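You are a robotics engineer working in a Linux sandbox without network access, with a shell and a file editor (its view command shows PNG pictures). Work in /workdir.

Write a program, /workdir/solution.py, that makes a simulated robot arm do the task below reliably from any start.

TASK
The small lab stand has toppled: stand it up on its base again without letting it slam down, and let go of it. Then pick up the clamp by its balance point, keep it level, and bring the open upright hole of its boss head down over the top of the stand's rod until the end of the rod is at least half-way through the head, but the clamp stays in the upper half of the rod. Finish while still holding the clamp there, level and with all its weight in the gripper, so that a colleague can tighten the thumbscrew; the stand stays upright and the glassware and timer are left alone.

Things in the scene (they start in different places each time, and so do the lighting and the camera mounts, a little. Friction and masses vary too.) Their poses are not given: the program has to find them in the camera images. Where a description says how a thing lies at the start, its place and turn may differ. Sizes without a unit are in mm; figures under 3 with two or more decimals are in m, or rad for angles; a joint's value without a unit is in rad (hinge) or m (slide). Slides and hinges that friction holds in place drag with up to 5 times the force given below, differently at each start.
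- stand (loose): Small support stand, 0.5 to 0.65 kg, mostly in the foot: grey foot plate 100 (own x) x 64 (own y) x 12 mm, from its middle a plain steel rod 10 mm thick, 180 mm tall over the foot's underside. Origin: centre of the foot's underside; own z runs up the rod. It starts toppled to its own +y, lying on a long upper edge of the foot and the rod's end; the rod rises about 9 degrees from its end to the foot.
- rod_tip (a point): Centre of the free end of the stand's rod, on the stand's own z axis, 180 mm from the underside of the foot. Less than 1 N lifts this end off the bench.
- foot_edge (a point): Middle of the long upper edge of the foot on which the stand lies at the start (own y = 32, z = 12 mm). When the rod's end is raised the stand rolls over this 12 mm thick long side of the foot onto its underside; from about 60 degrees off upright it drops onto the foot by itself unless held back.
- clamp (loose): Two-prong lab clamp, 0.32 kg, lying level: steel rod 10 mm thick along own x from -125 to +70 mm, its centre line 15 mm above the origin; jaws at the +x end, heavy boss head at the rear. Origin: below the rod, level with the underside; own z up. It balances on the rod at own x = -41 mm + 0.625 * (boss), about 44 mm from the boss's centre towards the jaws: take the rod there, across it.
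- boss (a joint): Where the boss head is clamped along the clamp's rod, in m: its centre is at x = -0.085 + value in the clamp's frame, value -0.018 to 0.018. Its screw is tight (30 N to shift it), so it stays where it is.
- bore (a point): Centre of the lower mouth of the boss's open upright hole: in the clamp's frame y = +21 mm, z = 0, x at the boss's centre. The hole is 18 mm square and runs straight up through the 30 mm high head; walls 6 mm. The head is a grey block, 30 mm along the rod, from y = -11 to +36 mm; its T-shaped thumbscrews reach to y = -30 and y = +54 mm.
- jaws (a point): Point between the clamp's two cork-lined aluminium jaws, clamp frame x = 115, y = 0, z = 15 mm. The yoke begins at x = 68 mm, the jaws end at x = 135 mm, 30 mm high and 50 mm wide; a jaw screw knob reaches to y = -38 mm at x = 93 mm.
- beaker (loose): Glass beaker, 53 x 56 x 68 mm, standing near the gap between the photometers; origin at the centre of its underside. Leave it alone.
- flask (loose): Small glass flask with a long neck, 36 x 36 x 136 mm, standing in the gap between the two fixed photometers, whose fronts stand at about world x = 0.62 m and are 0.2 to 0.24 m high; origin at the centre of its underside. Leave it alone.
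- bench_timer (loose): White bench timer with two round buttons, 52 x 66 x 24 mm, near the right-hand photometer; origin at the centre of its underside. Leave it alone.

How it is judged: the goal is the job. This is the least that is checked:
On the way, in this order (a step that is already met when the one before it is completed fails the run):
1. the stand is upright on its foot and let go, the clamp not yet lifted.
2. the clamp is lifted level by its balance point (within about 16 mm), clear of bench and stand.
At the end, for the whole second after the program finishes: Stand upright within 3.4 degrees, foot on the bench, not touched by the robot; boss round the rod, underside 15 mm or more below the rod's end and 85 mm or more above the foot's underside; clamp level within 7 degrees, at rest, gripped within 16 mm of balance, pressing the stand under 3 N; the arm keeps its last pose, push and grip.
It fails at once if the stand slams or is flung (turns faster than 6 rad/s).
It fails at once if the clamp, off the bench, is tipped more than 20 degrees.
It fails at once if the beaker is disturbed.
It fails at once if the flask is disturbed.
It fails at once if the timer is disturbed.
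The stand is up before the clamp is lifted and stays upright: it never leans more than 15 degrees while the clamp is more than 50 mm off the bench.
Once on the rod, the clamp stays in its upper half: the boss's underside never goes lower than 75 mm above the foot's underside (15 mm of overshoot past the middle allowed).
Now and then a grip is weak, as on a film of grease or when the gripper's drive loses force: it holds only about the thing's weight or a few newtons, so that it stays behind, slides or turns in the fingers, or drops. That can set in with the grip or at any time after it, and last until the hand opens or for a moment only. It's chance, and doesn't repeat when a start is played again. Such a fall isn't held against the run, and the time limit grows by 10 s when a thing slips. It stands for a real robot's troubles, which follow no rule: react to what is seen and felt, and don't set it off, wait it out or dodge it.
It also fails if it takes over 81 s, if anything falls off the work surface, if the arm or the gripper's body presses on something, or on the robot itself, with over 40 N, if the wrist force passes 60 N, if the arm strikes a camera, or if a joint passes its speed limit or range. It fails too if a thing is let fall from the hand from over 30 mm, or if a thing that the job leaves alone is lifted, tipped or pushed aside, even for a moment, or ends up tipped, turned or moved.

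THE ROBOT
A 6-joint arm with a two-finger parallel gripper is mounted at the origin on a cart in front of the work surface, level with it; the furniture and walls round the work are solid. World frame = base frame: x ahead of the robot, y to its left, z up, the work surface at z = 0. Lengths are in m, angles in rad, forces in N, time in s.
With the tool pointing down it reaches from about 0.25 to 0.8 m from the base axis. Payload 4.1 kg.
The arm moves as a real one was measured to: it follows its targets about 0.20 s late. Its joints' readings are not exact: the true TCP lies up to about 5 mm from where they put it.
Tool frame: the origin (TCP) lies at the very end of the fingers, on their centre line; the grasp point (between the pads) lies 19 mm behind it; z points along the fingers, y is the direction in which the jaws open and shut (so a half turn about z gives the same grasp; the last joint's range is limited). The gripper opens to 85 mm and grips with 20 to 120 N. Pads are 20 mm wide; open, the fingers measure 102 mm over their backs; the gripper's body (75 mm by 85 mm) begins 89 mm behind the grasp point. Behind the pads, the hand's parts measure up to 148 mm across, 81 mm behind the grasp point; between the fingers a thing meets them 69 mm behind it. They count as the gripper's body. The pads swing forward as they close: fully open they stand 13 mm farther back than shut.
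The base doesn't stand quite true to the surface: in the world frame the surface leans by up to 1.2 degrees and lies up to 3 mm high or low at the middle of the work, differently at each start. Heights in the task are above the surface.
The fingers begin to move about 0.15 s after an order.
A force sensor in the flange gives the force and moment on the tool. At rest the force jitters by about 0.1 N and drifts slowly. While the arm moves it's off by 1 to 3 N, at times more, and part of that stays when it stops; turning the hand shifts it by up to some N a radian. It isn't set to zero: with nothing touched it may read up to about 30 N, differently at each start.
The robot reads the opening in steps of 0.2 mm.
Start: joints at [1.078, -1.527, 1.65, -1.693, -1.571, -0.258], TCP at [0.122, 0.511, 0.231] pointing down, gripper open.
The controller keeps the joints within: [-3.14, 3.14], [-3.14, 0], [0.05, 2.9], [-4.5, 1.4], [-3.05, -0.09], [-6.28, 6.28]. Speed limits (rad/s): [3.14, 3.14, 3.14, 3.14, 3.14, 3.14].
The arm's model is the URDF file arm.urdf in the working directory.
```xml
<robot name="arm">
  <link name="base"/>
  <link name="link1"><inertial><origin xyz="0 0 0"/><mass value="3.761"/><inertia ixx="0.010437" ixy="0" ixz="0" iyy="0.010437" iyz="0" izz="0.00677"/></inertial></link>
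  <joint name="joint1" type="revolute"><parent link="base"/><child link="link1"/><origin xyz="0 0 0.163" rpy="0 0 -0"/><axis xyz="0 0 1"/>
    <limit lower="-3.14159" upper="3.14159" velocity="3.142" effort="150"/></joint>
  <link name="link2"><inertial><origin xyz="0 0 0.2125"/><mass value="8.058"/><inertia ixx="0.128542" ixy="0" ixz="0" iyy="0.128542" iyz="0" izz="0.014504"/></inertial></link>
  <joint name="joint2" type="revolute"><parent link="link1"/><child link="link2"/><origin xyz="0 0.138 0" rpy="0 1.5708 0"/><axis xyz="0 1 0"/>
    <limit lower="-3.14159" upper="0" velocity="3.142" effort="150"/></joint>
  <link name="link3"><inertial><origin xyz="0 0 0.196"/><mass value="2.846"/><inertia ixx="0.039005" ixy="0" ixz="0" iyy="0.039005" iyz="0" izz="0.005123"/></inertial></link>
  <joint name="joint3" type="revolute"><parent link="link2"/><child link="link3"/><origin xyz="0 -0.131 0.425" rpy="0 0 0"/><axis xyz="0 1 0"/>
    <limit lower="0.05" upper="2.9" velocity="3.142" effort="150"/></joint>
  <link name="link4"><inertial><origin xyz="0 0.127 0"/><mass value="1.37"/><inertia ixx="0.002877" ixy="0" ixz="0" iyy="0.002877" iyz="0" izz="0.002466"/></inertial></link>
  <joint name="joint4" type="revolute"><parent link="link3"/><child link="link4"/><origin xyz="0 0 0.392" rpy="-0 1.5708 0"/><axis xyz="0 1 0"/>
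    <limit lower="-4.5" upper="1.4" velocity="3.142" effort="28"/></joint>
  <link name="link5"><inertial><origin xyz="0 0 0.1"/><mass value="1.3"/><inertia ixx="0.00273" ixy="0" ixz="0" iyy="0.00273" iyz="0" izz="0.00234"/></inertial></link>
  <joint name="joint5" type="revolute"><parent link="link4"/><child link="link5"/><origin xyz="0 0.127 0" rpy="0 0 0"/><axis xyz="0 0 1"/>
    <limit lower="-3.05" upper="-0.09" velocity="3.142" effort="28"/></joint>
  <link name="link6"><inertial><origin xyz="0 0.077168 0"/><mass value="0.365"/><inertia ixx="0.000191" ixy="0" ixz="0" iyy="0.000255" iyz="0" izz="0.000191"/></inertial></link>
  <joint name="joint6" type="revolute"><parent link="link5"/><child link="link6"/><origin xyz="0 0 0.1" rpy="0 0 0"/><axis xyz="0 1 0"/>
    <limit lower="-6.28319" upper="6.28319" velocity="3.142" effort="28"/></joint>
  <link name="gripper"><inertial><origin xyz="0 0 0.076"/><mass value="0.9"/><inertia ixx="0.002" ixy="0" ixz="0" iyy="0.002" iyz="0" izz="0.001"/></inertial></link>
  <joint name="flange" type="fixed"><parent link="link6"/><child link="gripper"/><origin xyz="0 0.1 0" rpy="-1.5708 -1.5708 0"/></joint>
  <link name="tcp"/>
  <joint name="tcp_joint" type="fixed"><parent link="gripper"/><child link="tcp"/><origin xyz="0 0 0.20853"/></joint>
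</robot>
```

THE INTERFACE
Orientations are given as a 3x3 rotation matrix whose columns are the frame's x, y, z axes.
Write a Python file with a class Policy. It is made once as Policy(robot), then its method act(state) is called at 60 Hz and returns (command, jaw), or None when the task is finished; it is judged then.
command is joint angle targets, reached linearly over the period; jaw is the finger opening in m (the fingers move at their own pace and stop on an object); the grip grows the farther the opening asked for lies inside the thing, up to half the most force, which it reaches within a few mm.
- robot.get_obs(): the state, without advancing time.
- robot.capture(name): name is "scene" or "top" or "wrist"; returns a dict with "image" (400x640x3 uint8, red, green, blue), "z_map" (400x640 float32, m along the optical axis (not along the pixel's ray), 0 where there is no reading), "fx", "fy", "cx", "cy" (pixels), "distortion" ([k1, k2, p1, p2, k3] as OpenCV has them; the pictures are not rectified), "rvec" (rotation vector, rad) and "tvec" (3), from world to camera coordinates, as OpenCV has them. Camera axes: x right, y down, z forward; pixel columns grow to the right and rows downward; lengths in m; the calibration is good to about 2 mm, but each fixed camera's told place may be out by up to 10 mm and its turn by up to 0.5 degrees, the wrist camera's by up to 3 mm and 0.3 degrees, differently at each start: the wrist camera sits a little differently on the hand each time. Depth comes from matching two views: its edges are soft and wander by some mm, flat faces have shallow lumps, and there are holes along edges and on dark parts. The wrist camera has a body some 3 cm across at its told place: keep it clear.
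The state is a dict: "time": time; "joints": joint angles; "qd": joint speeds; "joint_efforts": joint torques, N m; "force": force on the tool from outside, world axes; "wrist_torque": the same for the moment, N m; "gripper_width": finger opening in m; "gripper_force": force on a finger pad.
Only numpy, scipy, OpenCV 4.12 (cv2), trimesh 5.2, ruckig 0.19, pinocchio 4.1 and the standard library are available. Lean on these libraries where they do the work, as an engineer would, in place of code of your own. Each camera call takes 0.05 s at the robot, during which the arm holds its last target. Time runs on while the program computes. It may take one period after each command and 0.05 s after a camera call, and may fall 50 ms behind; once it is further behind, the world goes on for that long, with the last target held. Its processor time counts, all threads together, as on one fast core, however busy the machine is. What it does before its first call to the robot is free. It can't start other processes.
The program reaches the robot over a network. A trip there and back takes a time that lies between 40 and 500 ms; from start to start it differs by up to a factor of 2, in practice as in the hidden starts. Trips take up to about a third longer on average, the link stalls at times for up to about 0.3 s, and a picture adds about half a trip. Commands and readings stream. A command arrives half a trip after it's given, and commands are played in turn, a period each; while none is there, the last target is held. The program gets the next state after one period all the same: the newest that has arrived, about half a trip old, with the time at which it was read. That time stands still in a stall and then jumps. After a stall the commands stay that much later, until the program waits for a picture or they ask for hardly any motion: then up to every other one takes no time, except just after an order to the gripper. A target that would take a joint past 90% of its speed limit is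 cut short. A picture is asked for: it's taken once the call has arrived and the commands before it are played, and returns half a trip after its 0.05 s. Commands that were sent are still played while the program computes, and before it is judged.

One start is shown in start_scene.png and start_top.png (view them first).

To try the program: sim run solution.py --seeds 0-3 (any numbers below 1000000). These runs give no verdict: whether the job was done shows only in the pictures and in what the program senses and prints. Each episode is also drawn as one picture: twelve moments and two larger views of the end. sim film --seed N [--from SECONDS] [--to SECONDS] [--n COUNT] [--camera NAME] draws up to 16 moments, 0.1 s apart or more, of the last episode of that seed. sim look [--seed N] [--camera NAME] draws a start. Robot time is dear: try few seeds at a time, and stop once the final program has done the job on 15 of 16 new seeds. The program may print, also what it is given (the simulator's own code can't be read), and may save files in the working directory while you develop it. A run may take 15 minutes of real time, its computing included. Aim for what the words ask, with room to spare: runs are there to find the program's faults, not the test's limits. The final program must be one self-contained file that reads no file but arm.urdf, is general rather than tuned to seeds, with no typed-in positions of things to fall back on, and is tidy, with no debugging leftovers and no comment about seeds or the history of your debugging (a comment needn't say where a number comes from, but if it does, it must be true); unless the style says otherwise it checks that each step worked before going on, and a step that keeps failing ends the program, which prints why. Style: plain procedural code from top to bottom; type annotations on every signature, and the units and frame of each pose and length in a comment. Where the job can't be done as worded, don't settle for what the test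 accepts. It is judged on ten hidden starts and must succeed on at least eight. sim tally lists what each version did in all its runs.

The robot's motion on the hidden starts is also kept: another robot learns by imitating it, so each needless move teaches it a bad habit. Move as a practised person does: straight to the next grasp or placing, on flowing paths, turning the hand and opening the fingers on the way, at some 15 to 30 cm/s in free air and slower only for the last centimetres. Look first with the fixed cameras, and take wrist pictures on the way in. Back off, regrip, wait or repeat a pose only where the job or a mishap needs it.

View /workdir/start_scene.png

View /workdir/start_top.png

```bash
cd /workdir; ls -la; sim --help; sim run --help; sim film --help; sim look --help; nproc; python -V
```

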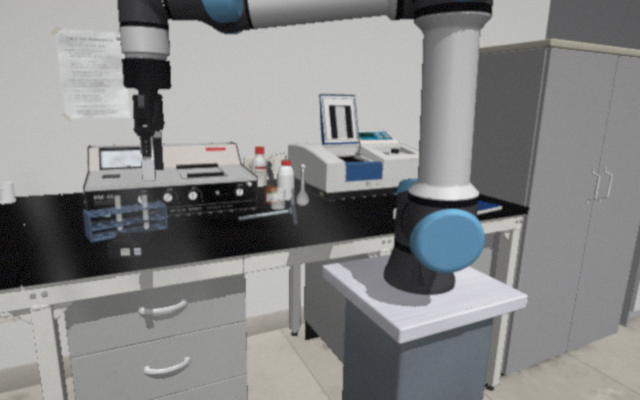

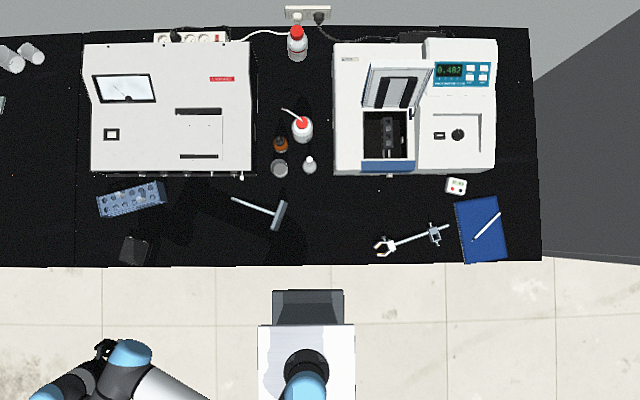

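```text
total 816
drwxr-xr-x  3 agent agent   4096 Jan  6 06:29 .
drwxr-xr-x 23 root  root    4096 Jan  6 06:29 ..
-rw-r--r--  1 agent agent   2854 Jan  1  1970 arm.urdf
drwxr-xr-x  2 agent agent   4096 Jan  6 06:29 pics
-rw-r--r--  1 agent agent 378893 Jan  1  1970 start_scene.png
-rw-r--r--  1 agent agent 434453 Jan  1  1970 start_top.png
usage: sim [-h] {run,look,film,tally} ...

positional arguments:
  {run,look,film,tally}

options:
  -h, --help            show this help message and exit
usage: sim run [-h] [--seeds SEEDS] [--film] program

positional arguments:
  program

options:
  -h, --help     show this help message and exit
  --seeds SEEDS
  --film
usage: sim film [-h] [--seed SEED] [--from START] [--to STOP] [--n N]
                [--camera CAMERA]

options:
  -h, --help       show this help message and exit
  --seed SEED
  --from START
  --to STOP
  --n N
  --camera CAMERA
usage: sim look [-h] [--seed SEED] [--camera CAMERA]

options:
  -h, --help       show this help message and exit
  --seed SEED
  --camera CAMERA
4
Python 3.13.15
```

```bash
cd /workdir; mkdir -p dev data; cat > dev/grab.py <<'E'
import numpy as np, pickle, time, os
class Policy:
    def __init__(s, robot):
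        s.r=robot
        d={'obs':robot.get_obs()}
        for n in ['top','scene','wrist']:
            d[n]=robot.capture(n); print(n, robot.get_obs()['time'])
        print(d['obs'])
        for n in ['top','scene','wrist']:
            print(n,{k:v for k,v in d[n].items() if k not in('image','z_map')})
        i=0
        while os.path.exists(f'data/start{i}.pkl'): i+=1
        pickle.dump(d,open(f'data/start{i}.pkl','wb')); print('saved',i)
    def act(s,st): return None
E
sim run dev/grab.py --seeds 0-7; ls data pics
```

```text
seed 0: ran (1.7 s)
  peaks (forces smoothed over 0.04 s; joint_speed as a share of its limit): {'wrist_N': 0.03, 'joint_speed': 0.0}
  printed:
    top 0.1083
    scene 0.2333
    wrist 0.375
    {'time': 0.0, 'joints': array([ 1.077876, -1.527108,  1.649652, -1.693188, -1.5708  , -0.258168]), 'qd': array([ 0.00117013, -0.00082004, -0.00277246, -0.00214345, -0.00293488,
           -0.00021743]), 'joint_efforts': array([ 4.17819632e-02, -2.51320924e+01, -2.29448333e+01, -2.55758896e+00,
           -2.44483245e-02,  1.73642786e-02]), 'force': array([  4.82686017,   9.19634465, -15.39871734]), 'wrist_torque': array([ 0.23853093, -0.29190097, -0.09829642]), 'gripper_force': 0.0, 'gripper_width': 0.085505}
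    top {'fx': 421.6357145909278, 'fy': 421.6357145909278, 'cx': 315.1815543858696, 'cy': 205.83699725916853, 'distortion': array([-0.07815688,  0.        ,  0.        ,  0.        ,  0.        ]), 'rvec': array([ 2.18397688, -2.18501152,  0.05836057]), 'tvec': array([-0.01231552,  0.55975481,  1.33712787])}
    scene {'fx': 413.0110879341246, 'fy': 413.0110879341246, 'cx': 317.33339107895966, 'cy': 192.84679493211954, 'distortion': array([-0.00636188,  0.        ,  0.        ,  0.        ,  0.        ]), 'rvec': array([ 1.03802713, -1.78909861,  1.35361836]), 'tvec': array([0.20106344, 0.15948084, 0.90244789])}
    wrist {'fx': 314.62640972455193, 'fy': 314.62640972455193, 'cx': 320.05889645552037, 'cy': 200.45129604209757, 'distortion': array([0.02184781, 0.        , 0.        , 0.        , 0.        ]), 'rvec': array([-2.8624572 ,  0.33906135,  0.04579383]), 'tvec': array([-0.02129645,  0.47432044,  0.56153475])}
    saved 3
seed 1: ran (1.64 s)
  peaks (forces smoothed over 0.04 s; joint_speed as a share of its limit): {'wrist_N': 0.02, 'joint_speed': 0.0}
  printed:
    top 0.1
    scene 0.2167
    wrist 0.3167
    {'time': 0.0, 'joints': array([ 1.0779  , -1.527084,  1.649604, -1.693224, -1.570788, -0.258084]), 'qd': array([-0.00065002,  0.00044632, -0.00282699, -0.00015891,  0.00335366,
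            0.00250032]), 'joint_efforts': array([-4.61227631e-01, -2.44304006e+01, -2.29956414e+01, -2.58179602e+00,
            8.99678207e-03,  4.03581299e-02]), 'force': array([ 1.34714271, -8.82481047, -3.97232342]), 'wrist_torque': array([-0.08957084,  0.03464914, -0.08921473]), 'gripper_force': 0.0, 'gripper_width': 0.085505}
    top {'fx': 421.6357145909278, 'fy': 421.6357145909278, 'cx': 315.1815543858696, 'cy': 205.83699725916853, 'distortion': array([-0.07815688,  0.        ,  0.        ,  0.        ,  0.        ]), 'rvec': array([ 2.19116117, -2.23329001,  0.0306281 ]), 'tvec': array([-0.01524481,  0.52223512,  1.34846383])}
    scene {'fx': 413.0110879341246, 'fy': 413.0110879341246, 'cx': 317.33339107895966, 'cy': 192.84679493211954, 'distortion': array([-0.00636188,  0.        ,  0.        ,  0.        ,  0.        ]), 'rvec': array([ 1.09751431, -1.77032913,  1.36270671]), 'tvec': array([0.24064238, 0.17192419, 0.89203625])}
    wrist {'fx': 314.62640972455193, 'fy': 314.62640972455193, 'cx': 320.05889645552037, 'cy': 200.45129604209757, 'distortion': array([0.02184781, 0.        , 0.        , 0.        , 0.        ]), 'rvec': array([-2.86245713,  0.3390617 ,  0.04579399]), 'tvec': array([-0.02129819,  0.47432089,  0.56153201])}
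    saved 2
seed 2: ran (1.64 s)
  peaks (forces smoothed over 0.04 s; joint_speed as a share of its limit): {'wrist_N': 0.02, 'joint_speed': 0.0}
  printed:
    top 0.0917
    scene 0.2083
    wrist 0.3167
    {'time': 0.0, 'joints': array([ 1.077948, -1.527084,  1.649628, -1.693188, -1.570824, -0.25806 ]), 'qd': array([-0.00118106, -0.00141175,  0.00186098,  0.00103402,  0.00179873,
           -0.00241613]), 'joint_efforts': array([ 1.63525648e-01, -2.54015216e+01, -2.29280662e+01, -2.55103368e+00,
           -1.69853688e-02, -3.12123344e-02]), 'force': array([ -0.36161496,  -3.31538972, -13.23010969]), 'wrist_torque': array([ 0.09411581,  0.18945448, -0.04831046]), 'gripper_force': 0.0, 'gripper_width': 0.085505}
    top {'fx': 421.6357145909278, 'fy': 421.6357145909278, 'cx': 315.1815543858696, 'cy': 205.83699725916853, 'distortion': array([-0.07815688,  0.        ,  0.        ,  0.        ,  0.        ]), 'rvec': array([ 2.1449374 , -2.21173686,  0.05193277]), 'tvec': array([-0.00752717,  0.5455027 ,  1.35883188])}
    scene {'fx': 413.0110879341246, 'fy': 413.0110879341246, 'cx': 317.33339107895966, 'cy': 192.84679493211954, 'distortion': array([-0.00636188,  0.        ,  0.        ,  0.        ,  0.        ]), 'rvec': array([ 1.07399764, -1.77448566,  1.35920492]), 'tvec': array([0.20557329, 0.15917101, 0.90729868])}
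    wrist {'fx': 314.62640972455193, 'fy': 314.62640972455193, 'cx': 320.05889645552037, 'cy': 200.45129604209757, 'distortion': array([0.02184781, 0.        , 0.        , 0.        , 0.        ]), 'rvec': array([-2.8624572 ,  0.3390617 ,  0.04579398]), 'tvec': array([-0.02129712,  0.4743266 ,  0.56152852])}
    saved 0
seed 3: ran (1.64 s)
  peaks (forces smoothed over 0.04 s; joint_speed as a share of its limit): {'wrist_N': 0.03, 'joint_speed': 0.0}
  printed:
    top 0.0917
    scene 0.2083
    wrist 0.325
    {'time': 0.0, 'joints': array([ 1.077912, -1.527084,  1.649592, -1.6932  , -1.570752, -0.258096]), 'qd': array([-1.38203323e-03,  1.85738703e-03, -8.33803412e-05,  2.49353386e-03,
           -7.78984686e-04, -1.95842794e-03]), 'joint_efforts': array([ 5.90238152e-01, -2.54861173e+01, -2.29326849e+01, -2.50112667e+00,
            3.42880615e-02, -6.18527201e-03]), 'force': array([4.35825813, 0.02923351, 0.49833427]), 'wrist_torque': array([-0.00529118, -0.05580968, -0.025425  ]), 'gripper_force': 0.0, 'gripper_width': 0.085505}
    top {'fx': 421.6357145909278, 'fy': 421.6357145909278, 'cx': 315.1815543858696, 'cy': 205.83699725916853, 'distortion': array([-0.07815688,  0.        ,  0.        ,  0.        ,  0.        ]), 'rvec': array([ 2.1705631 , -2.19789584,  0.0661277 ]), 'tvec': array([-0.02251293,  0.53737414,  1.34977346])}
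    scene {'fx': 413.0110879341246, 'fy': 413.0110879341246, 'cx': 317.33339107895966, 'cy': 192.84679493211954, 'distortion': array([-0.00636188,  0.        ,  0.        ,  0.        ,  0.        ]), 'rvec': array([ 1.09246979, -1.7318399 ,  1.39180906]), 'tvec': array([0.22578604, 0.17149637, 0.89774051])}
    wrist {'fx': 314.62640972455193, 'fy': 314.62640972455193, 'cx': 320.05889645552037, 'cy': 200.45129604209757, 'distortion': array([0.02184781, 0.        , 0.        , 0.        , 0.        ]), 'rvec': array([-2.8624571 ,  0.33906179,  0.04579404]), 'tvec': array([-0.02129629,  0.47432178,  0.56153357])}
    saved 1
seed 4: ran (1.73 s)
  peaks (forces smoothed over 0.04 s; joint_speed as a share of its limit): {'wrist_N': 0.02, 'joint_speed': 0.0}
  printed:
    top 0.1167
    scene 0.25
    wrist 0.4083
    {'time': 0.0, 'joints': array([ 1.077912, -1.527084,  1.649616, -1.693176, -1.570788, -0.258108]), 'qd': array([-4.45954092e-04,  6.33131094e-04,  6.38169064e-05, -2.07196661e-03,
           -8.67514098e-04,  9.08923885e-04]), 'joint_efforts': array([-3.41053651e-01, -2.45096947e+01, -2.30296871e+01, -2.57178223e+00,
           -6.45266165e-02, -2.36910371e-02]), 'force': array([-10.89974957,  -0.95416767,  -3.27256142]), 'wrist_torque': array([ 0.00716052,  0.34365977, -0.10480562]), 'gripper_force': 0.0, 'gripper_width': 0.085505}
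    top {'fx': 421.6357145909278, 'fy': 421.6357145909278, 'cx': 315.1815543858696, 'cy': 205.83699725916853, 'distortion': array([-0.07815688,  0.        ,  0.        ,  0.        ,  0.        ]), 'rvec': array([ 2.1600696 , -2.2374593 ,  0.07147502]), 'tvec': array([-0.01340723,  0.56083755,  1.32914228])}
    scene {'fx': 413.0110879341246, 'fy': 413.0110879341246, 'cx': 317.33339107895966, 'cy': 192.84679493211954, 'distortion': array([-0.00636188,  0.        ,  0.        ,  0.        ,  0.        ]), 'rvec': array([ 1.10885831, -1.78698347,  1.3723459 ]), 'tvec': array([0.2272238 , 0.18190402, 0.91328187])}
    wrist {'fx': 314.62640972455193, 'fy': 314.62640972455193, 'cx': 320.05889645552037, 'cy': 200.45129604209757, 'distortion': array([0.02184781, 0.        , 0.        , 0.        , 0.        ]), 'rvec': array([-2.86245731,  0.33906164,  0.04579373]), 'tvec': array([-0.02129953,  0.47431952,  0.56153169])}
    saved 5
seed 5: ran (1.67 s)
  peaks (forces smoothed over 0.04 s; joint_speed as a share of its limit): {'wrist_N': 0.02, 'joint_speed': 0.0}
  printed:
    top 0.0917
    scene 0.2167
    wrist 0.3417
    {'time': 0.0, 'joints': array([ 1.077924, -1.52712 ,  1.649604, -1.693248, -1.570776, -0.258144]), 'qd': array([ 0.00085663,  0.00312681, -0.00144574, -0.00262249,  0.00063876,
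           -0.00029702]), 'joint_efforts': array([ 5.38483051e-02, -2.55578803e+01, -2.29761408e+01, -2.51212781e+00,
           -7.57648412e-02,  2.03174319e-02]), 'force': array([  2.07077811, -10.80449796,  -2.12477582]), 'wrist_torque': array([-0.64975348, -0.21228578,  0.43360126]), 'gripper_force': 0.0, 'gripper_width': 0.085505}
    top {'fx': 421.6357145909278, 'fy': 421.6357145909278, 'cx': 315.1815543858696, 'cy': 205.83699725916853, 'distortion': array([-0.07815688,  0.        ,  0.        ,  0.        ,  0.        ]), 'rvec': array([ 2.1526403 , -2.20294734,  0.06356708]), 'tvec': array([-0.0160964 ,  0.54710838,  1.34878685])}
    scene {'fx': 413.0110879341246, 'fy': 413.0110879341246, 'cx': 317.33339107895966, 'cy': 192.84679493211954, 'distortion': array([-0.00636188,  0.        ,  0.        ,  0.        ,  0.        ]), 'rvec': array([ 1.05766386, -1.74988928,  1.36525401]), 'tvec': array([0.24579426, 0.18074653, 0.89874266])}
    wrist {'fx': 314.62640972455193, 'fy': 314.62640972455193, 'cx': 320.05889645552037, 'cy': 200.45129604209757, 'distortion': array([0.02184781, 0.        , 0.        , 0.        , 0.        ]), 'rvec': array([-2.86245728,  0.3390619 ,  0.04579371]), 'tvec': array([-0.02129583,  0.47432637,  0.56153047])}
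    saved 4
seed 6: ran (1.72 s)
  peaks (forces smoothed over 0.04 s; joint_speed as a share of its limit): {'wrist_N': 0.02, 'joint_speed': 0.0}
  printed:
    top 0.1
    scene 0.2667
    wrist 0.3917
    {'time': 0.0, 'joints': array([ 1.077876, -1.52712 ,  1.649604, -1.693212, -1.570836, -0.25806 ]), 'qd': array([-1.56241781e-03,  2.63257561e-03, -8.45619584e-05, -1.44494904e-03,
           -9.13225610e-04,  1.08271820e-03]), 'joint_efforts': array([-4.10729341e-01, -2.47181470e+01, -2.30017492e+01, -2.52266765e+00,
            6.35802212e-03,  1.93163357e-02]), 'force': array([-4.76708269, 12.26370716,  1.35848667]), 'wrist_torque': array([0.32525409, 0.10079384, 0.14695254]), 'gripper_force': 0.0, 'gripper_width': 0.085505}
    top {'fx': 421.6357145909278, 'fy': 421.6357145909278, 'cx': 315.1815543858696, 'cy': 205.83699725916853, 'distortion': array([-0.07815688,  0.        ,  0.        ,  0.        ,  0.        ]), 'rvec': array([ 2.22307645, -2.16753627,  0.04461533]), 'tvec': array([-0.05058542,  0.53537473,  1.36954611])}
    scene {'fx': 413.0110879341246, 'fy': 413.0110879341246, 'cx': 317.33339107895966, 'cy': 192.84679493211954, 'distortion': array([-0.00636188,  0.        ,  0.        ,  0.        ,  0.        ]), 'rvec': array([ 1.06637025, -1.7818751 ,  1.35819209]), 'tvec': array([0.24565225, 0.19554768, 0.9050602 ])}
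    wrist {'fx': 314.62640972455193, 'fy': 314.62640972455193, 'cx': 320.05889645552037, 'cy': 200.45129604209757, 'distortion': array([0.02184781, 0.        , 0.        , 0.        , 0.        ]), 'rvec': array([-2.86245725,  0.33906186,  0.04579399]), 'tvec': array([-0.02129771,  0.47432078,  0.56153273])}
    saved 6
seed 7: ran (1.64 s)
  peaks (forces smoothed over 0.04 s; joint_speed as a share of its limit): {'wrist_N': 0.03, 'joint_speed': 0.0}
  printed:
    top 0.1
    scene 0.2083
    wrist 0.325
    {'time': 0.0, 'joints': array([ 1.077888, -1.527084,  1.649604, -1.69326 , -1.570788, -0.258132]), 'qd': array([-1.22371818e-03,  6.32329400e-05,  5.65600901e-04,  1.82649330e-04,
            2.61275458e-03, -2.01162364e-03]), 'joint_efforts': array([  0.33319774, -25.58612464, -22.94462842,  -2.44356648,
            -0.04336937,  -0.06029318]), 'force': array([ 2.58245808, -8.60817043,  0.94357438]), 'wrist_torque': array([-0.17516147, -0.05753123,  0.00986587]), 'gripper_force': 0.0, 'gripper_width': 0.085505}
    top {'fx': 421.6357145909278, 'fy': 421.6357145909278, 'cx': 315.1815543858696, 'cy': 205.83699725916853, 'distortion': array([-0.07815688,  0.        ,  0.        ,  0.        ,  0.        ]), 'rvec': array([ 2.18153337, -2.21212426,  0.07610955]), 'tvec': array([-0.04258204,  0.53521537,  1.32820211])}
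    scene {'fx': 413.0110879341246, 'fy': 413.0110879341246, 'cx': 317.33339107895966, 'cy': 192.84679493211954, 'distortion': array([-0.00636188,  0.        ,  0.        ,  0.        ,  0.        ]), 'rvec': array([ 1.03935152, -1.74945827,  1.37238619]), 'tvec': array([0.21042841, 0.16976331, 0.91058365])}
    wrist {'fx': 314.62640972455193, 'fy': 314.62640972455193, 'cx': 320.05889645552037, 'cy': 200.45129604209757, 'distortion': array([0.02184781, 0.        , 0.        , 0.        , 0.        ]), 'rvec': array([-2.86245715,  0.33906186,  0.04579391]), 'tvec': array([-0.02130087,  0.47431849,  0.56153065])}
    saved 7
8 run
data:
start0.pkl
start1.pkl
start2.pkl
start3.pkl
start4.pkl
start5.pkl
start6.pkl
start7.pkl

pics:
```

```bash
cd /workdir; cat > dev/v1.py <<'E'
import numpy as np, pickle, cv2
def cloud(c):
    K=np.array([[c['fx'],0,c['cx']],[0,c['fy'],c['cy']],[0,0,1]])
    u,v=np.meshgrid(np.arange(640),np.arange(400))
    n=cv2.undistortPoints(np.stack([u,v],-1).reshape(-1,1,2).astype(float),K,c['distortion']).reshape(400,640,2)
    z=c['z_map'];P=np.dstack([n*z[...,None],z])
    R=cv2.Rodrigues(c['rvec'])[0]
    return (P-c['tvec'])@R, -R.T@c['tvec']
if __name__=='__main__':
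  rows=[]
  for i in range(8):
    d=pickle.load(open(f'data/start{i}.pkl','rb'))
    P,o=cloud(d['top']); print(o, cloud(d['scene'])[1], cloud(d['wrist'])[1])
    h=cv2.applyColorMap(np.clip((P[...,2]+.02)/.1*255,0,255).astype(np.uint8),cv2.COLORMAP_JET); h[d['top']['z_map']==0]=0
    im=d['top']['image'][...,::-1]
    rows.append(cv2.resize(np.hstack([im[140:290,170:530],h[140:290,170:530]]),None,fx=2.5,fy=2.5,interpolation=cv2.INTER_NEAREST))
  cv2.imwrite('pics/a.png',np.vstack(rows[:4]));cv2.imwrite('pics/b.png',np.vstack(rows[4:]))
  o=[]
  for n in ['scene','wrist']:
    P,_=cloud(d[n]);h=cv2.applyColorMap(np.clip((P[...,2]+.02)/.1*255,0,255).astype(np.uint8),cv2.COLORMAP_JET); h[d[n]['z_map']==0]=0
    o.append(np.hstack([d[n]['image'][...,::-1],h]))
  cv2.imwrite('pics/c.png',np.vstack(o))
E
python dev/v1.py
```

View /workdir/pics/a.png

View /workdir/pics/b.png

View /workdir/pics/c.png

```text
[ 0.45332781 -0.0485877   1.39146939] [-0.65638062  0.55809671  0.38533002] [0.16203971 0.5812594  0.42027873]
[ 0.44552133 -0.03742112  1.38248928] [-0.65160898  0.57383903  0.363927  ] [0.16203819 0.58125635 0.42028479]
[ 0.49096225 -0.01834513  1.36012358] [-0.62480026  0.58046716  0.39481371] [0.16203969 0.58125468 0.42028353]
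[ 0.47409241 -0.02589977  1.36965458] [-0.6489502   0.55622515  0.38697552] [0.16203788 0.58125538 0.42028632]
[ 0.4476488  -0.04654683  1.3842892 ] [-0.64013186  0.58412343  0.38710917] [0.1620385  0.58125993 0.42028075]
[ 0.4873812  -0.01742535  1.35775316] [-0.63329181  0.58703806  0.41609048] [0.16204054 0.58125296 0.42028369]
[ 0.47297289 -0.04531156  1.39251034] [-0.6245117   0.59029658  0.42338279] [0.16203929 0.5812548  0.42028434]
[ 0.45603926 -0.03506761  1.35764061] [-0.66757335  0.56442115  0.37153313] [0.1620417  0.58125143 0.42028287]
```

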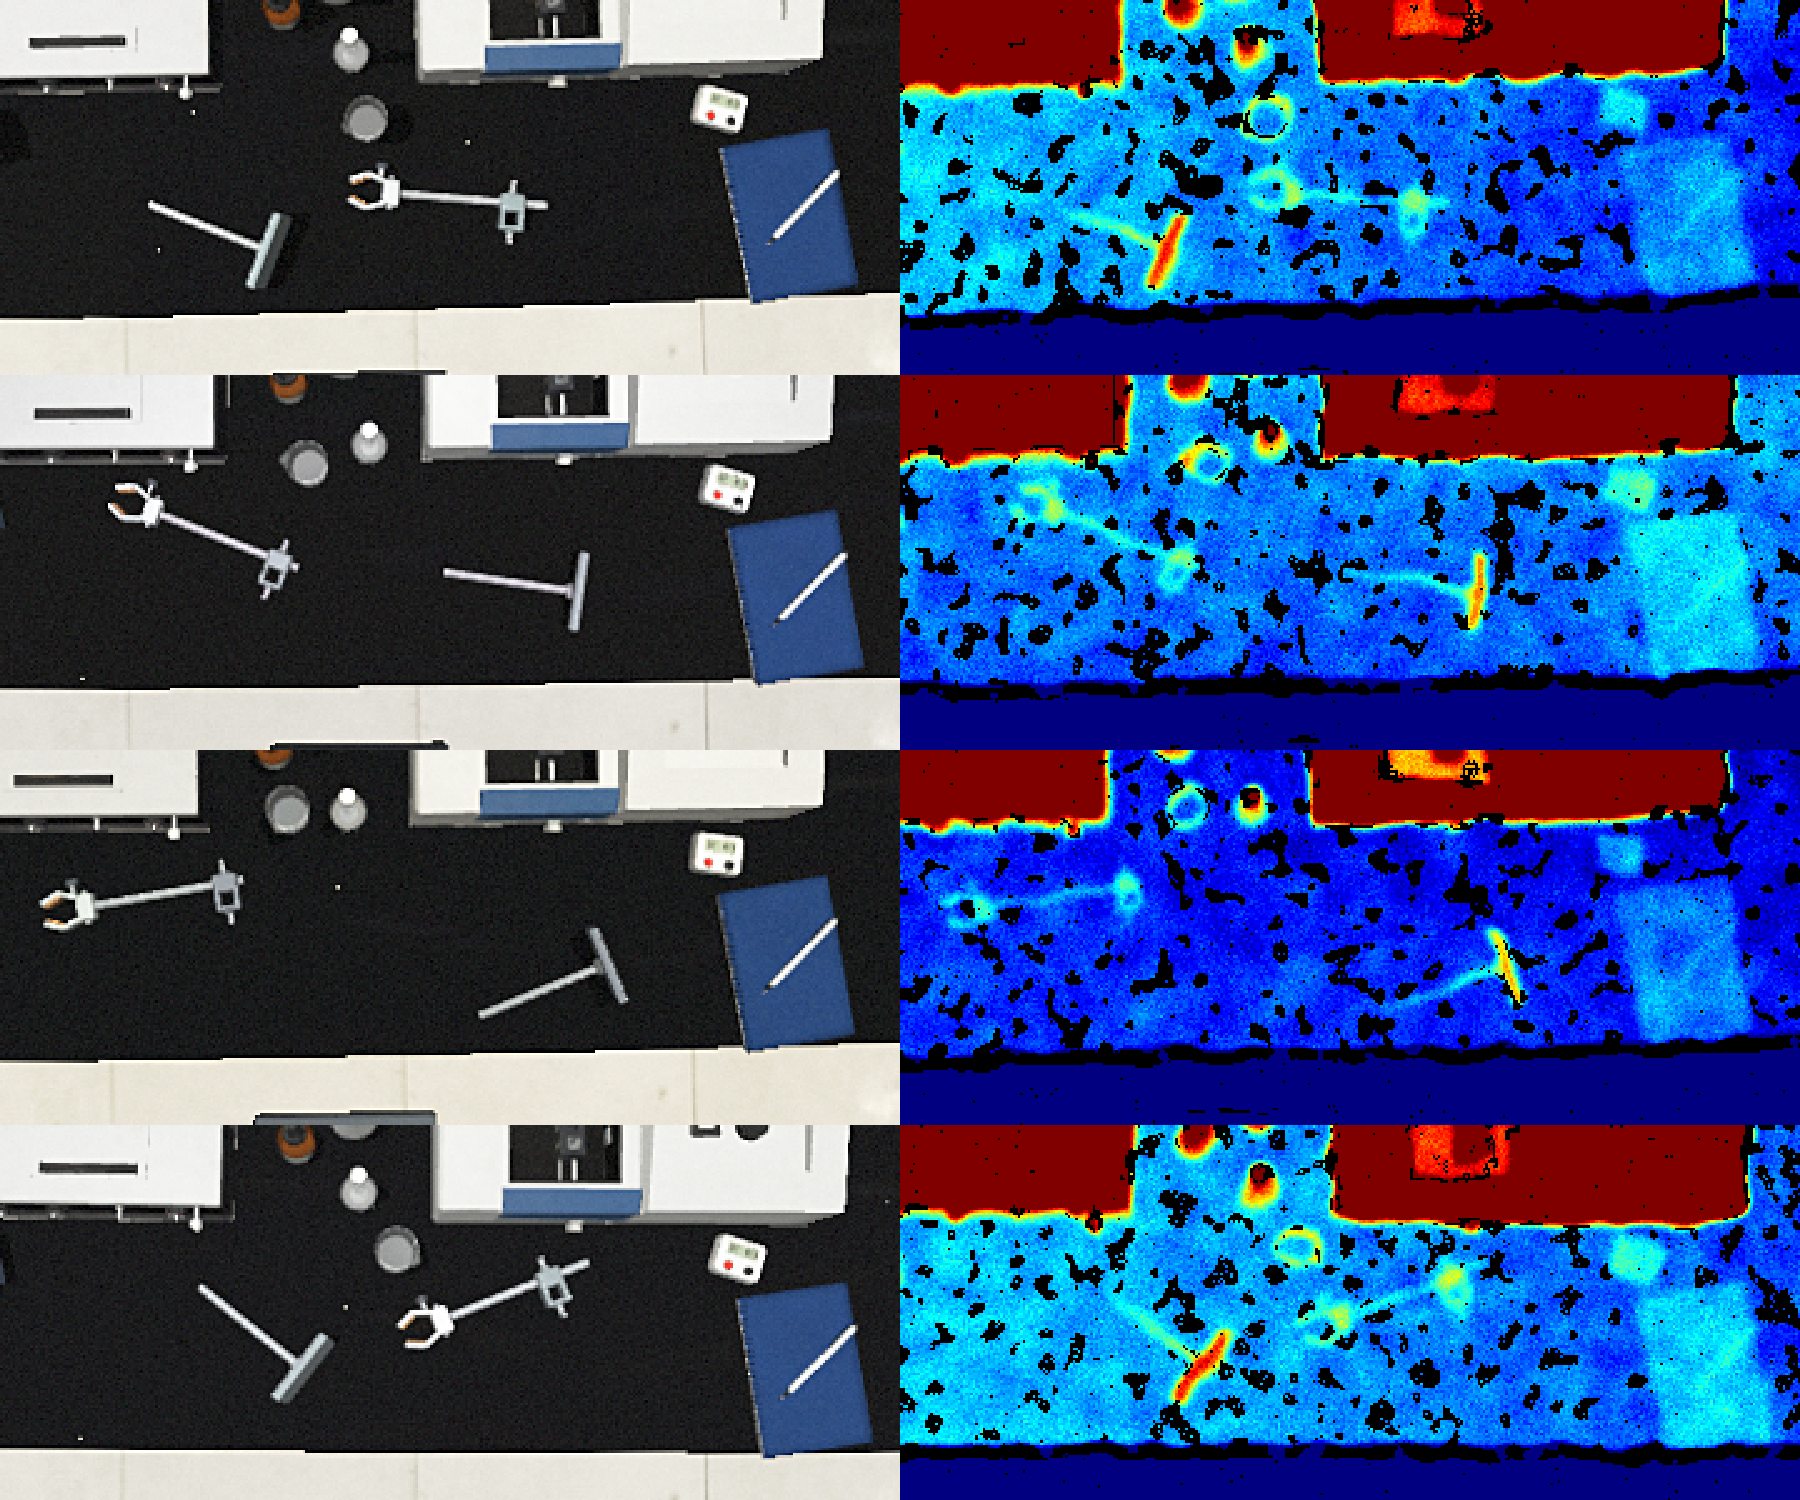

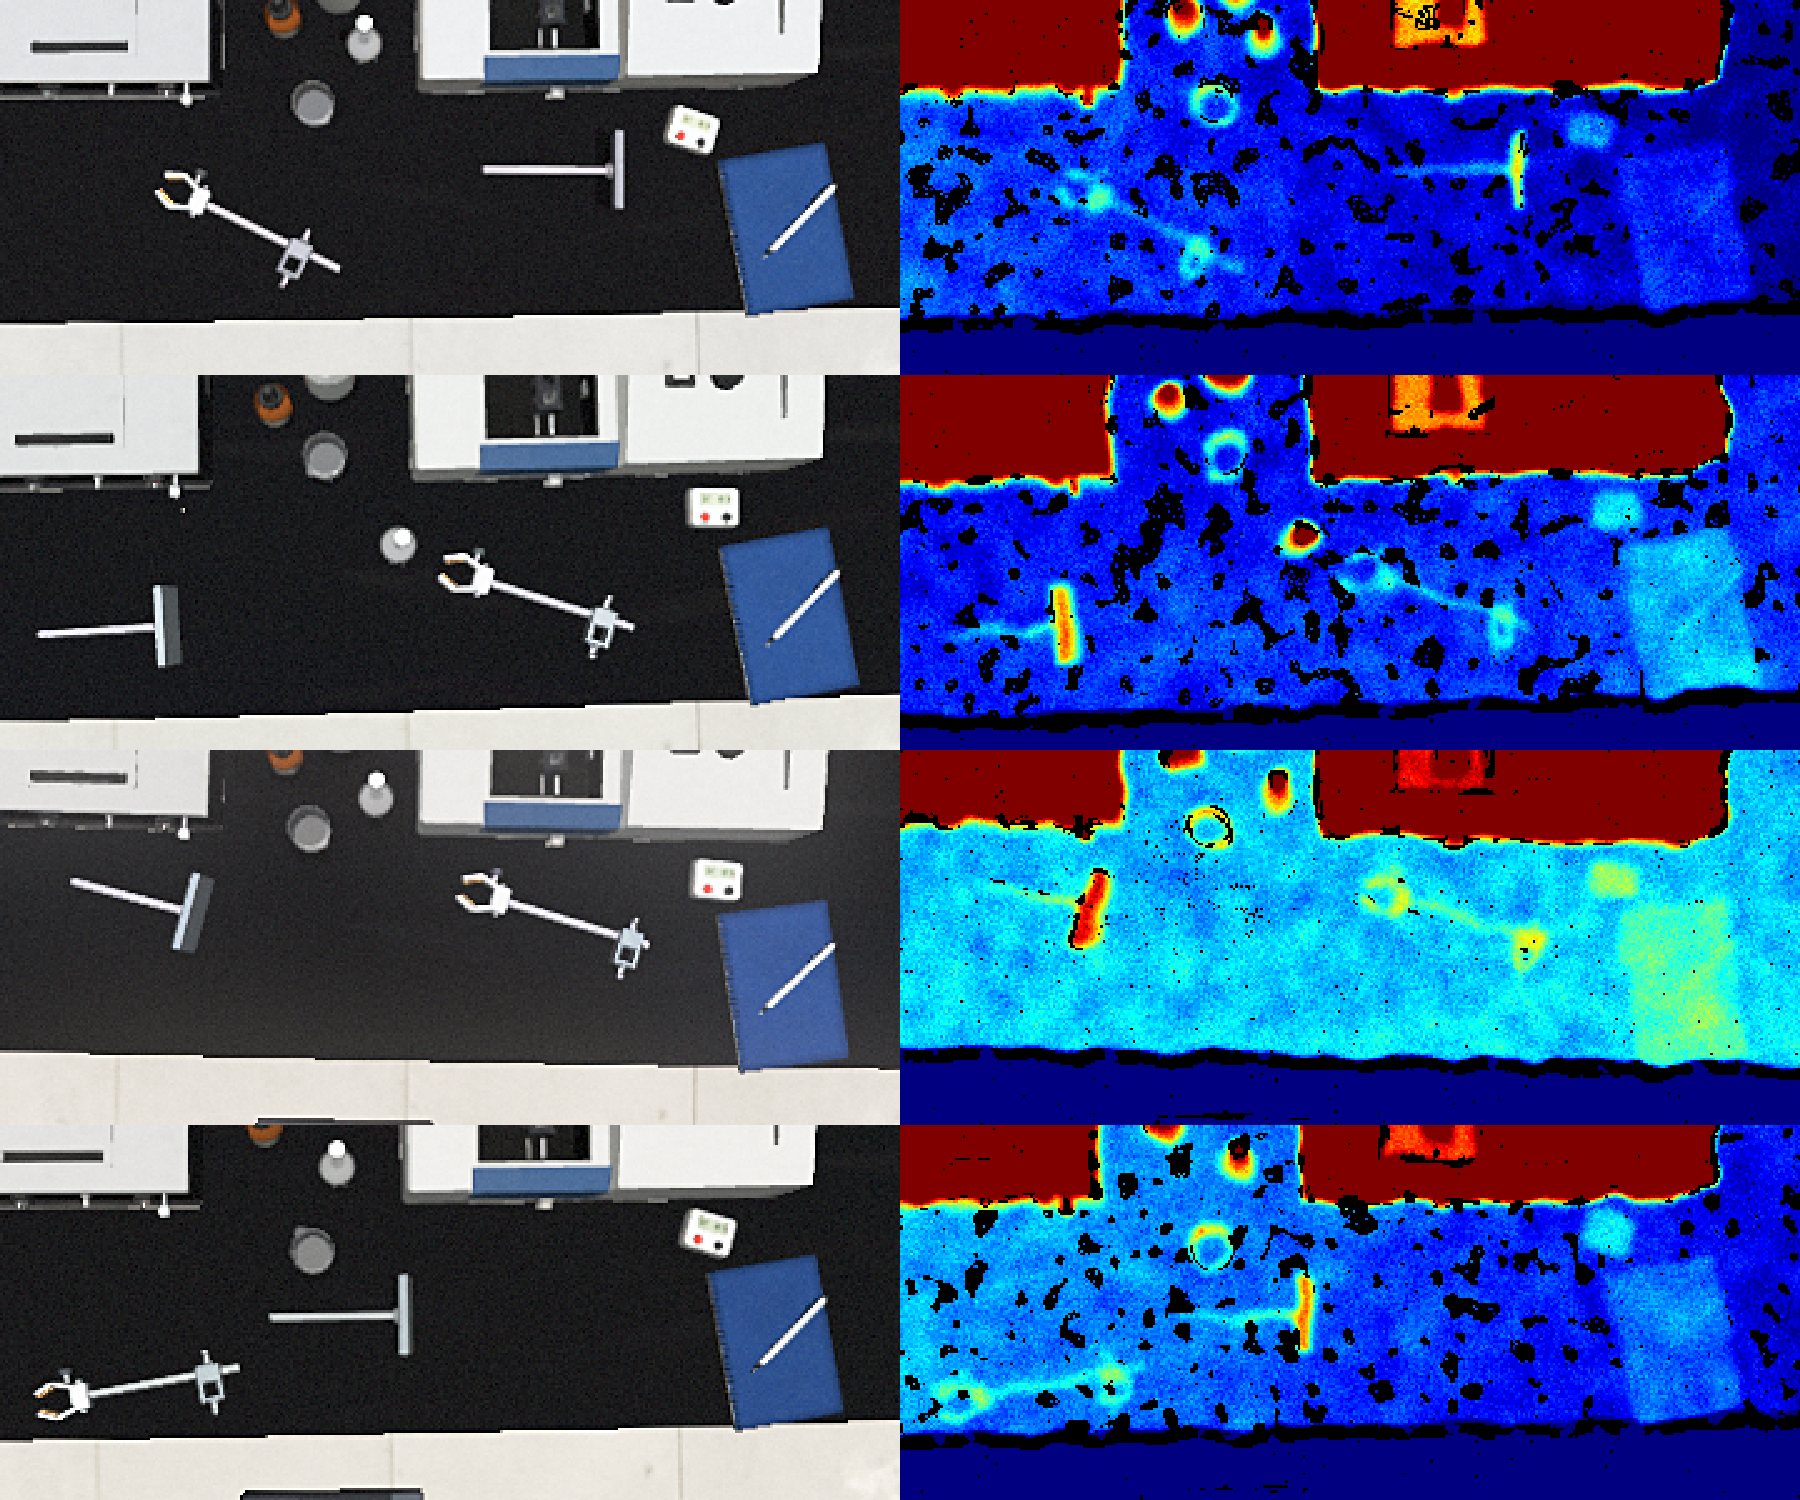

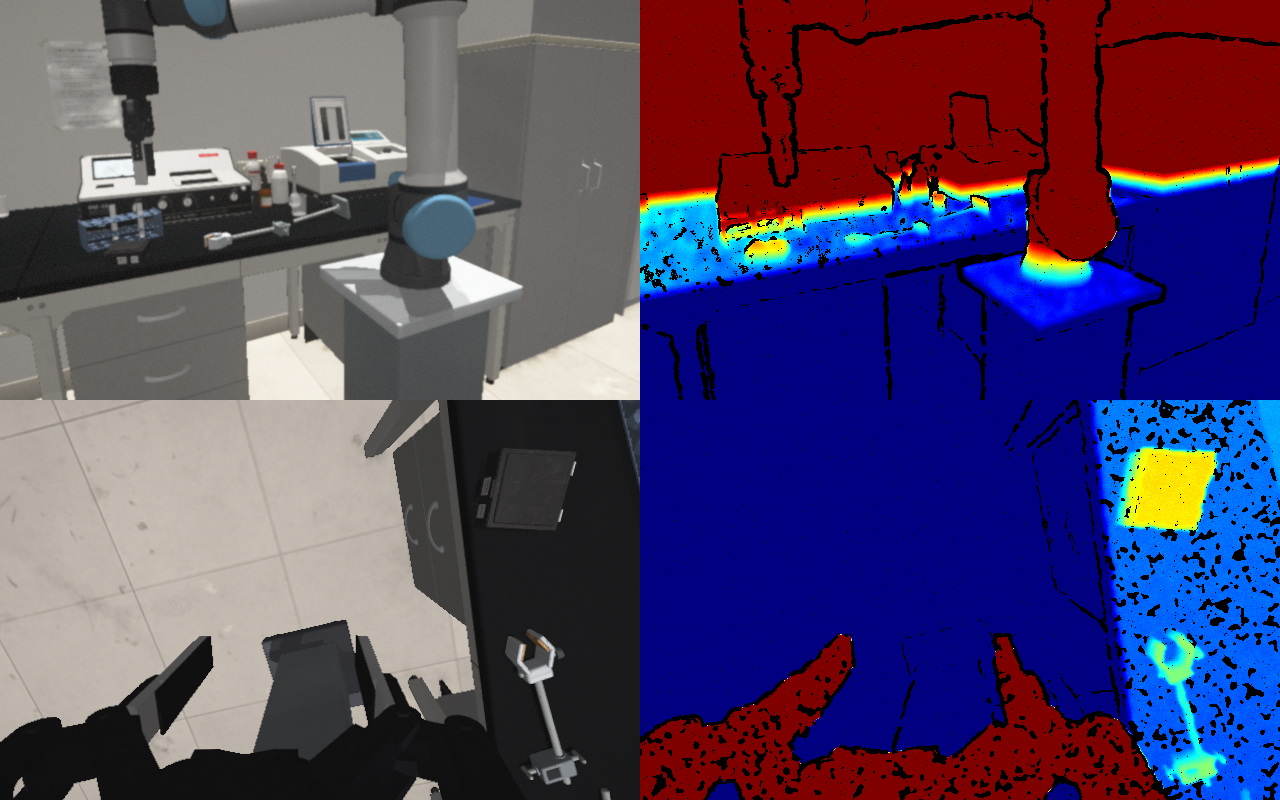

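```bash
cd /workdir; cat > dev/v2.py <<'E'
import numpy as np, pickle, cv2, pinocchio as pin, sys
sys.path.insert(0,'dev'); from v1 import cloud
np.set_printoptions(precision=4,suppress=True)
m=pin.buildModelFromUrdf('arm.urdf');D=m.createData();f=m.getFrameId('tcp')
o=[]
for i in range(8):
    d=pickle.load(open(f'data/start{i}.pkl','rb'))
    pin.framesForwardKinematics(m,D,d['obs']['joints']);T=D.oMf[f].homogeneous
    c=d['wrist'];C=np.eye(4);C[:3,:3]=cv2.Rodrigues(c['rvec'])[0];C[:3,3]=c['tvec']
    X=np.linalg.inv(T)@np.linalg.inv(C)
    if i==0: print(T,X,[D.oMi[j].translation for j in range(1,7)],sep='\n')
    o.append(cv2.resize(np.clip(c['image'][220:350,120:440,::-1]*1.3,0,255).astype(np.uint8),None,fx=2.5,fy=2.5,interpolation=cv2.INTER_CUBIC))
    P,_=cloud(d['top']);ok=d['top']['z_map']>0
    b=ok&(abs(P[...,2])<.03)&(abs(P[...,1])<.4)&(P[...,0]>.25)&(d['top']['image'].max(2)<80)
    h=ok&(P[...,2]>.08)&(P[...,0]>.3)&(abs(P[...,1])>.15)&(abs(P[...,1])<.4)
    print(np.percentile(P[b][:,0],.5),np.percentile(P[h][:,0],[0,.2,1]),np.median(d['top']['image'][b],0), P[ok&(P[...,0]>.3)&(P[...,0]<.9)&(abs(P[...,1])<.5)][:,2].max())
P,_=cloud(c);Q=(P[c['z_map']>0]-T[:3,3])@T[:3,:3];Q=Q[Q[:,2]<.02]
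for z in np.arange(0,-.13,-.01):
    s=Q[(Q[:,2]<z)&(Q[:,2]>z-.01)]
    if len(s):print(round(z,2),len(s),np.percentile(s[:,0],[2,50,98]),np.percentile(s[:,1],[1,99]))
cv2.imwrite('pics/a.png',np.vstack([np.hstack(o[i:i+2]) for i in (0,2,4,6)]))
E
python dev/v2.py
```

View /workdir/pics/a.png

```text
[[ 0.2326  0.9726 -0.      0.1221]
 [ 0.9726 -0.2326 -0.0002  0.5106]
 [-0.0002 -0.     -1.      0.2311]
 [ 0.      0.      0.      1.    ]]
[[-0.0011 -0.9663 -0.2576  0.078 ]
 [ 1.     -0.0009 -0.0012  0.0224]
 [ 0.0009 -0.2576  0.9663 -0.1892]
 [ 0.      0.      0.      1.    ]]
[array([0.   , 0.   , 0.163]), array([-0.1216,  0.0653,  0.163 ]), array([0.0026, 0.0197, 0.5876]), array([0.1867, 0.3624, 0.5397]), array([0.0748, 0.4225, 0.5397]), array([0.1221, 0.5106, 0.5397])]
0.3647649186720394 [0.6387 0.6451 0.6491] [25. 25. 26.] 0.4020177714144794
0.3560035576753834 [0.6316 0.6344 0.6384] [26. 26. 27.] 0.4074134119893831
0.3504330674597719 [0.6316 0.6346 0.6375] [24. 25. 25.] 0.38762845816615676
0.3619262746891921 [0.6348 0.6405 0.6444] [27. 27. 28.] 0.4047078478336173
0.35570988435130285 [0.6299 0.6357 0.6398] [27. 26. 28.] 0.3881774947314722
0.34742178126652457 [0.6277 0.632  0.6362] [25. 25. 28.] 0.39032056440135443
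0.35575456252847915 [0.5652 0.6399 0.6439] [45. 44. 45.] 0.4068310341747917
0.35958202641629367 [0.6361 0.638  0.6423] [25. 25. 26.] 0.4028408609262726
0.0 57 [-0.0578 -0.0063  0.007 ] [-0.0795  0.0893]
-0.01 135 [-0.0682 -0.0016  0.0103] [-0.0795  0.1032]
-0.02 381 [-0.034   0.0066  0.0113] [-0.0791  0.0581]
-0.03 470 [-0.0348  0.005   0.0109] [-0.0891  0.0657]
-0.04 568 [-0.0243  0.0052  0.011 ] [-0.0681  0.0595]
-0.05 705 [-0.0245  0.0062  0.011 ] [-0.0834  0.075 ]
-0.06 1058 [-0.0155  0.0074  0.011 ] [-0.0846  0.0798]
-0.07 1694 [-0.0163  0.006   0.0109] [-0.0759  0.0705]
-0.08 894 [-0.0243  0.0077  0.0119] [-0.0864  0.086 ]
-0.09 2264 [-0.0152  0.012   0.0143] [-0.078   0.0761]
-0.1 8128 [-0.0082  0.0053  0.015 ] [-0.0722  0.0723]
-0.11 7591 [-0.0007  0.0123  0.0183] [-0.0663  0.0713]
-0.12 6785 [0.0092 0.0143 0.0197] [-0.0596  0.0698]
```

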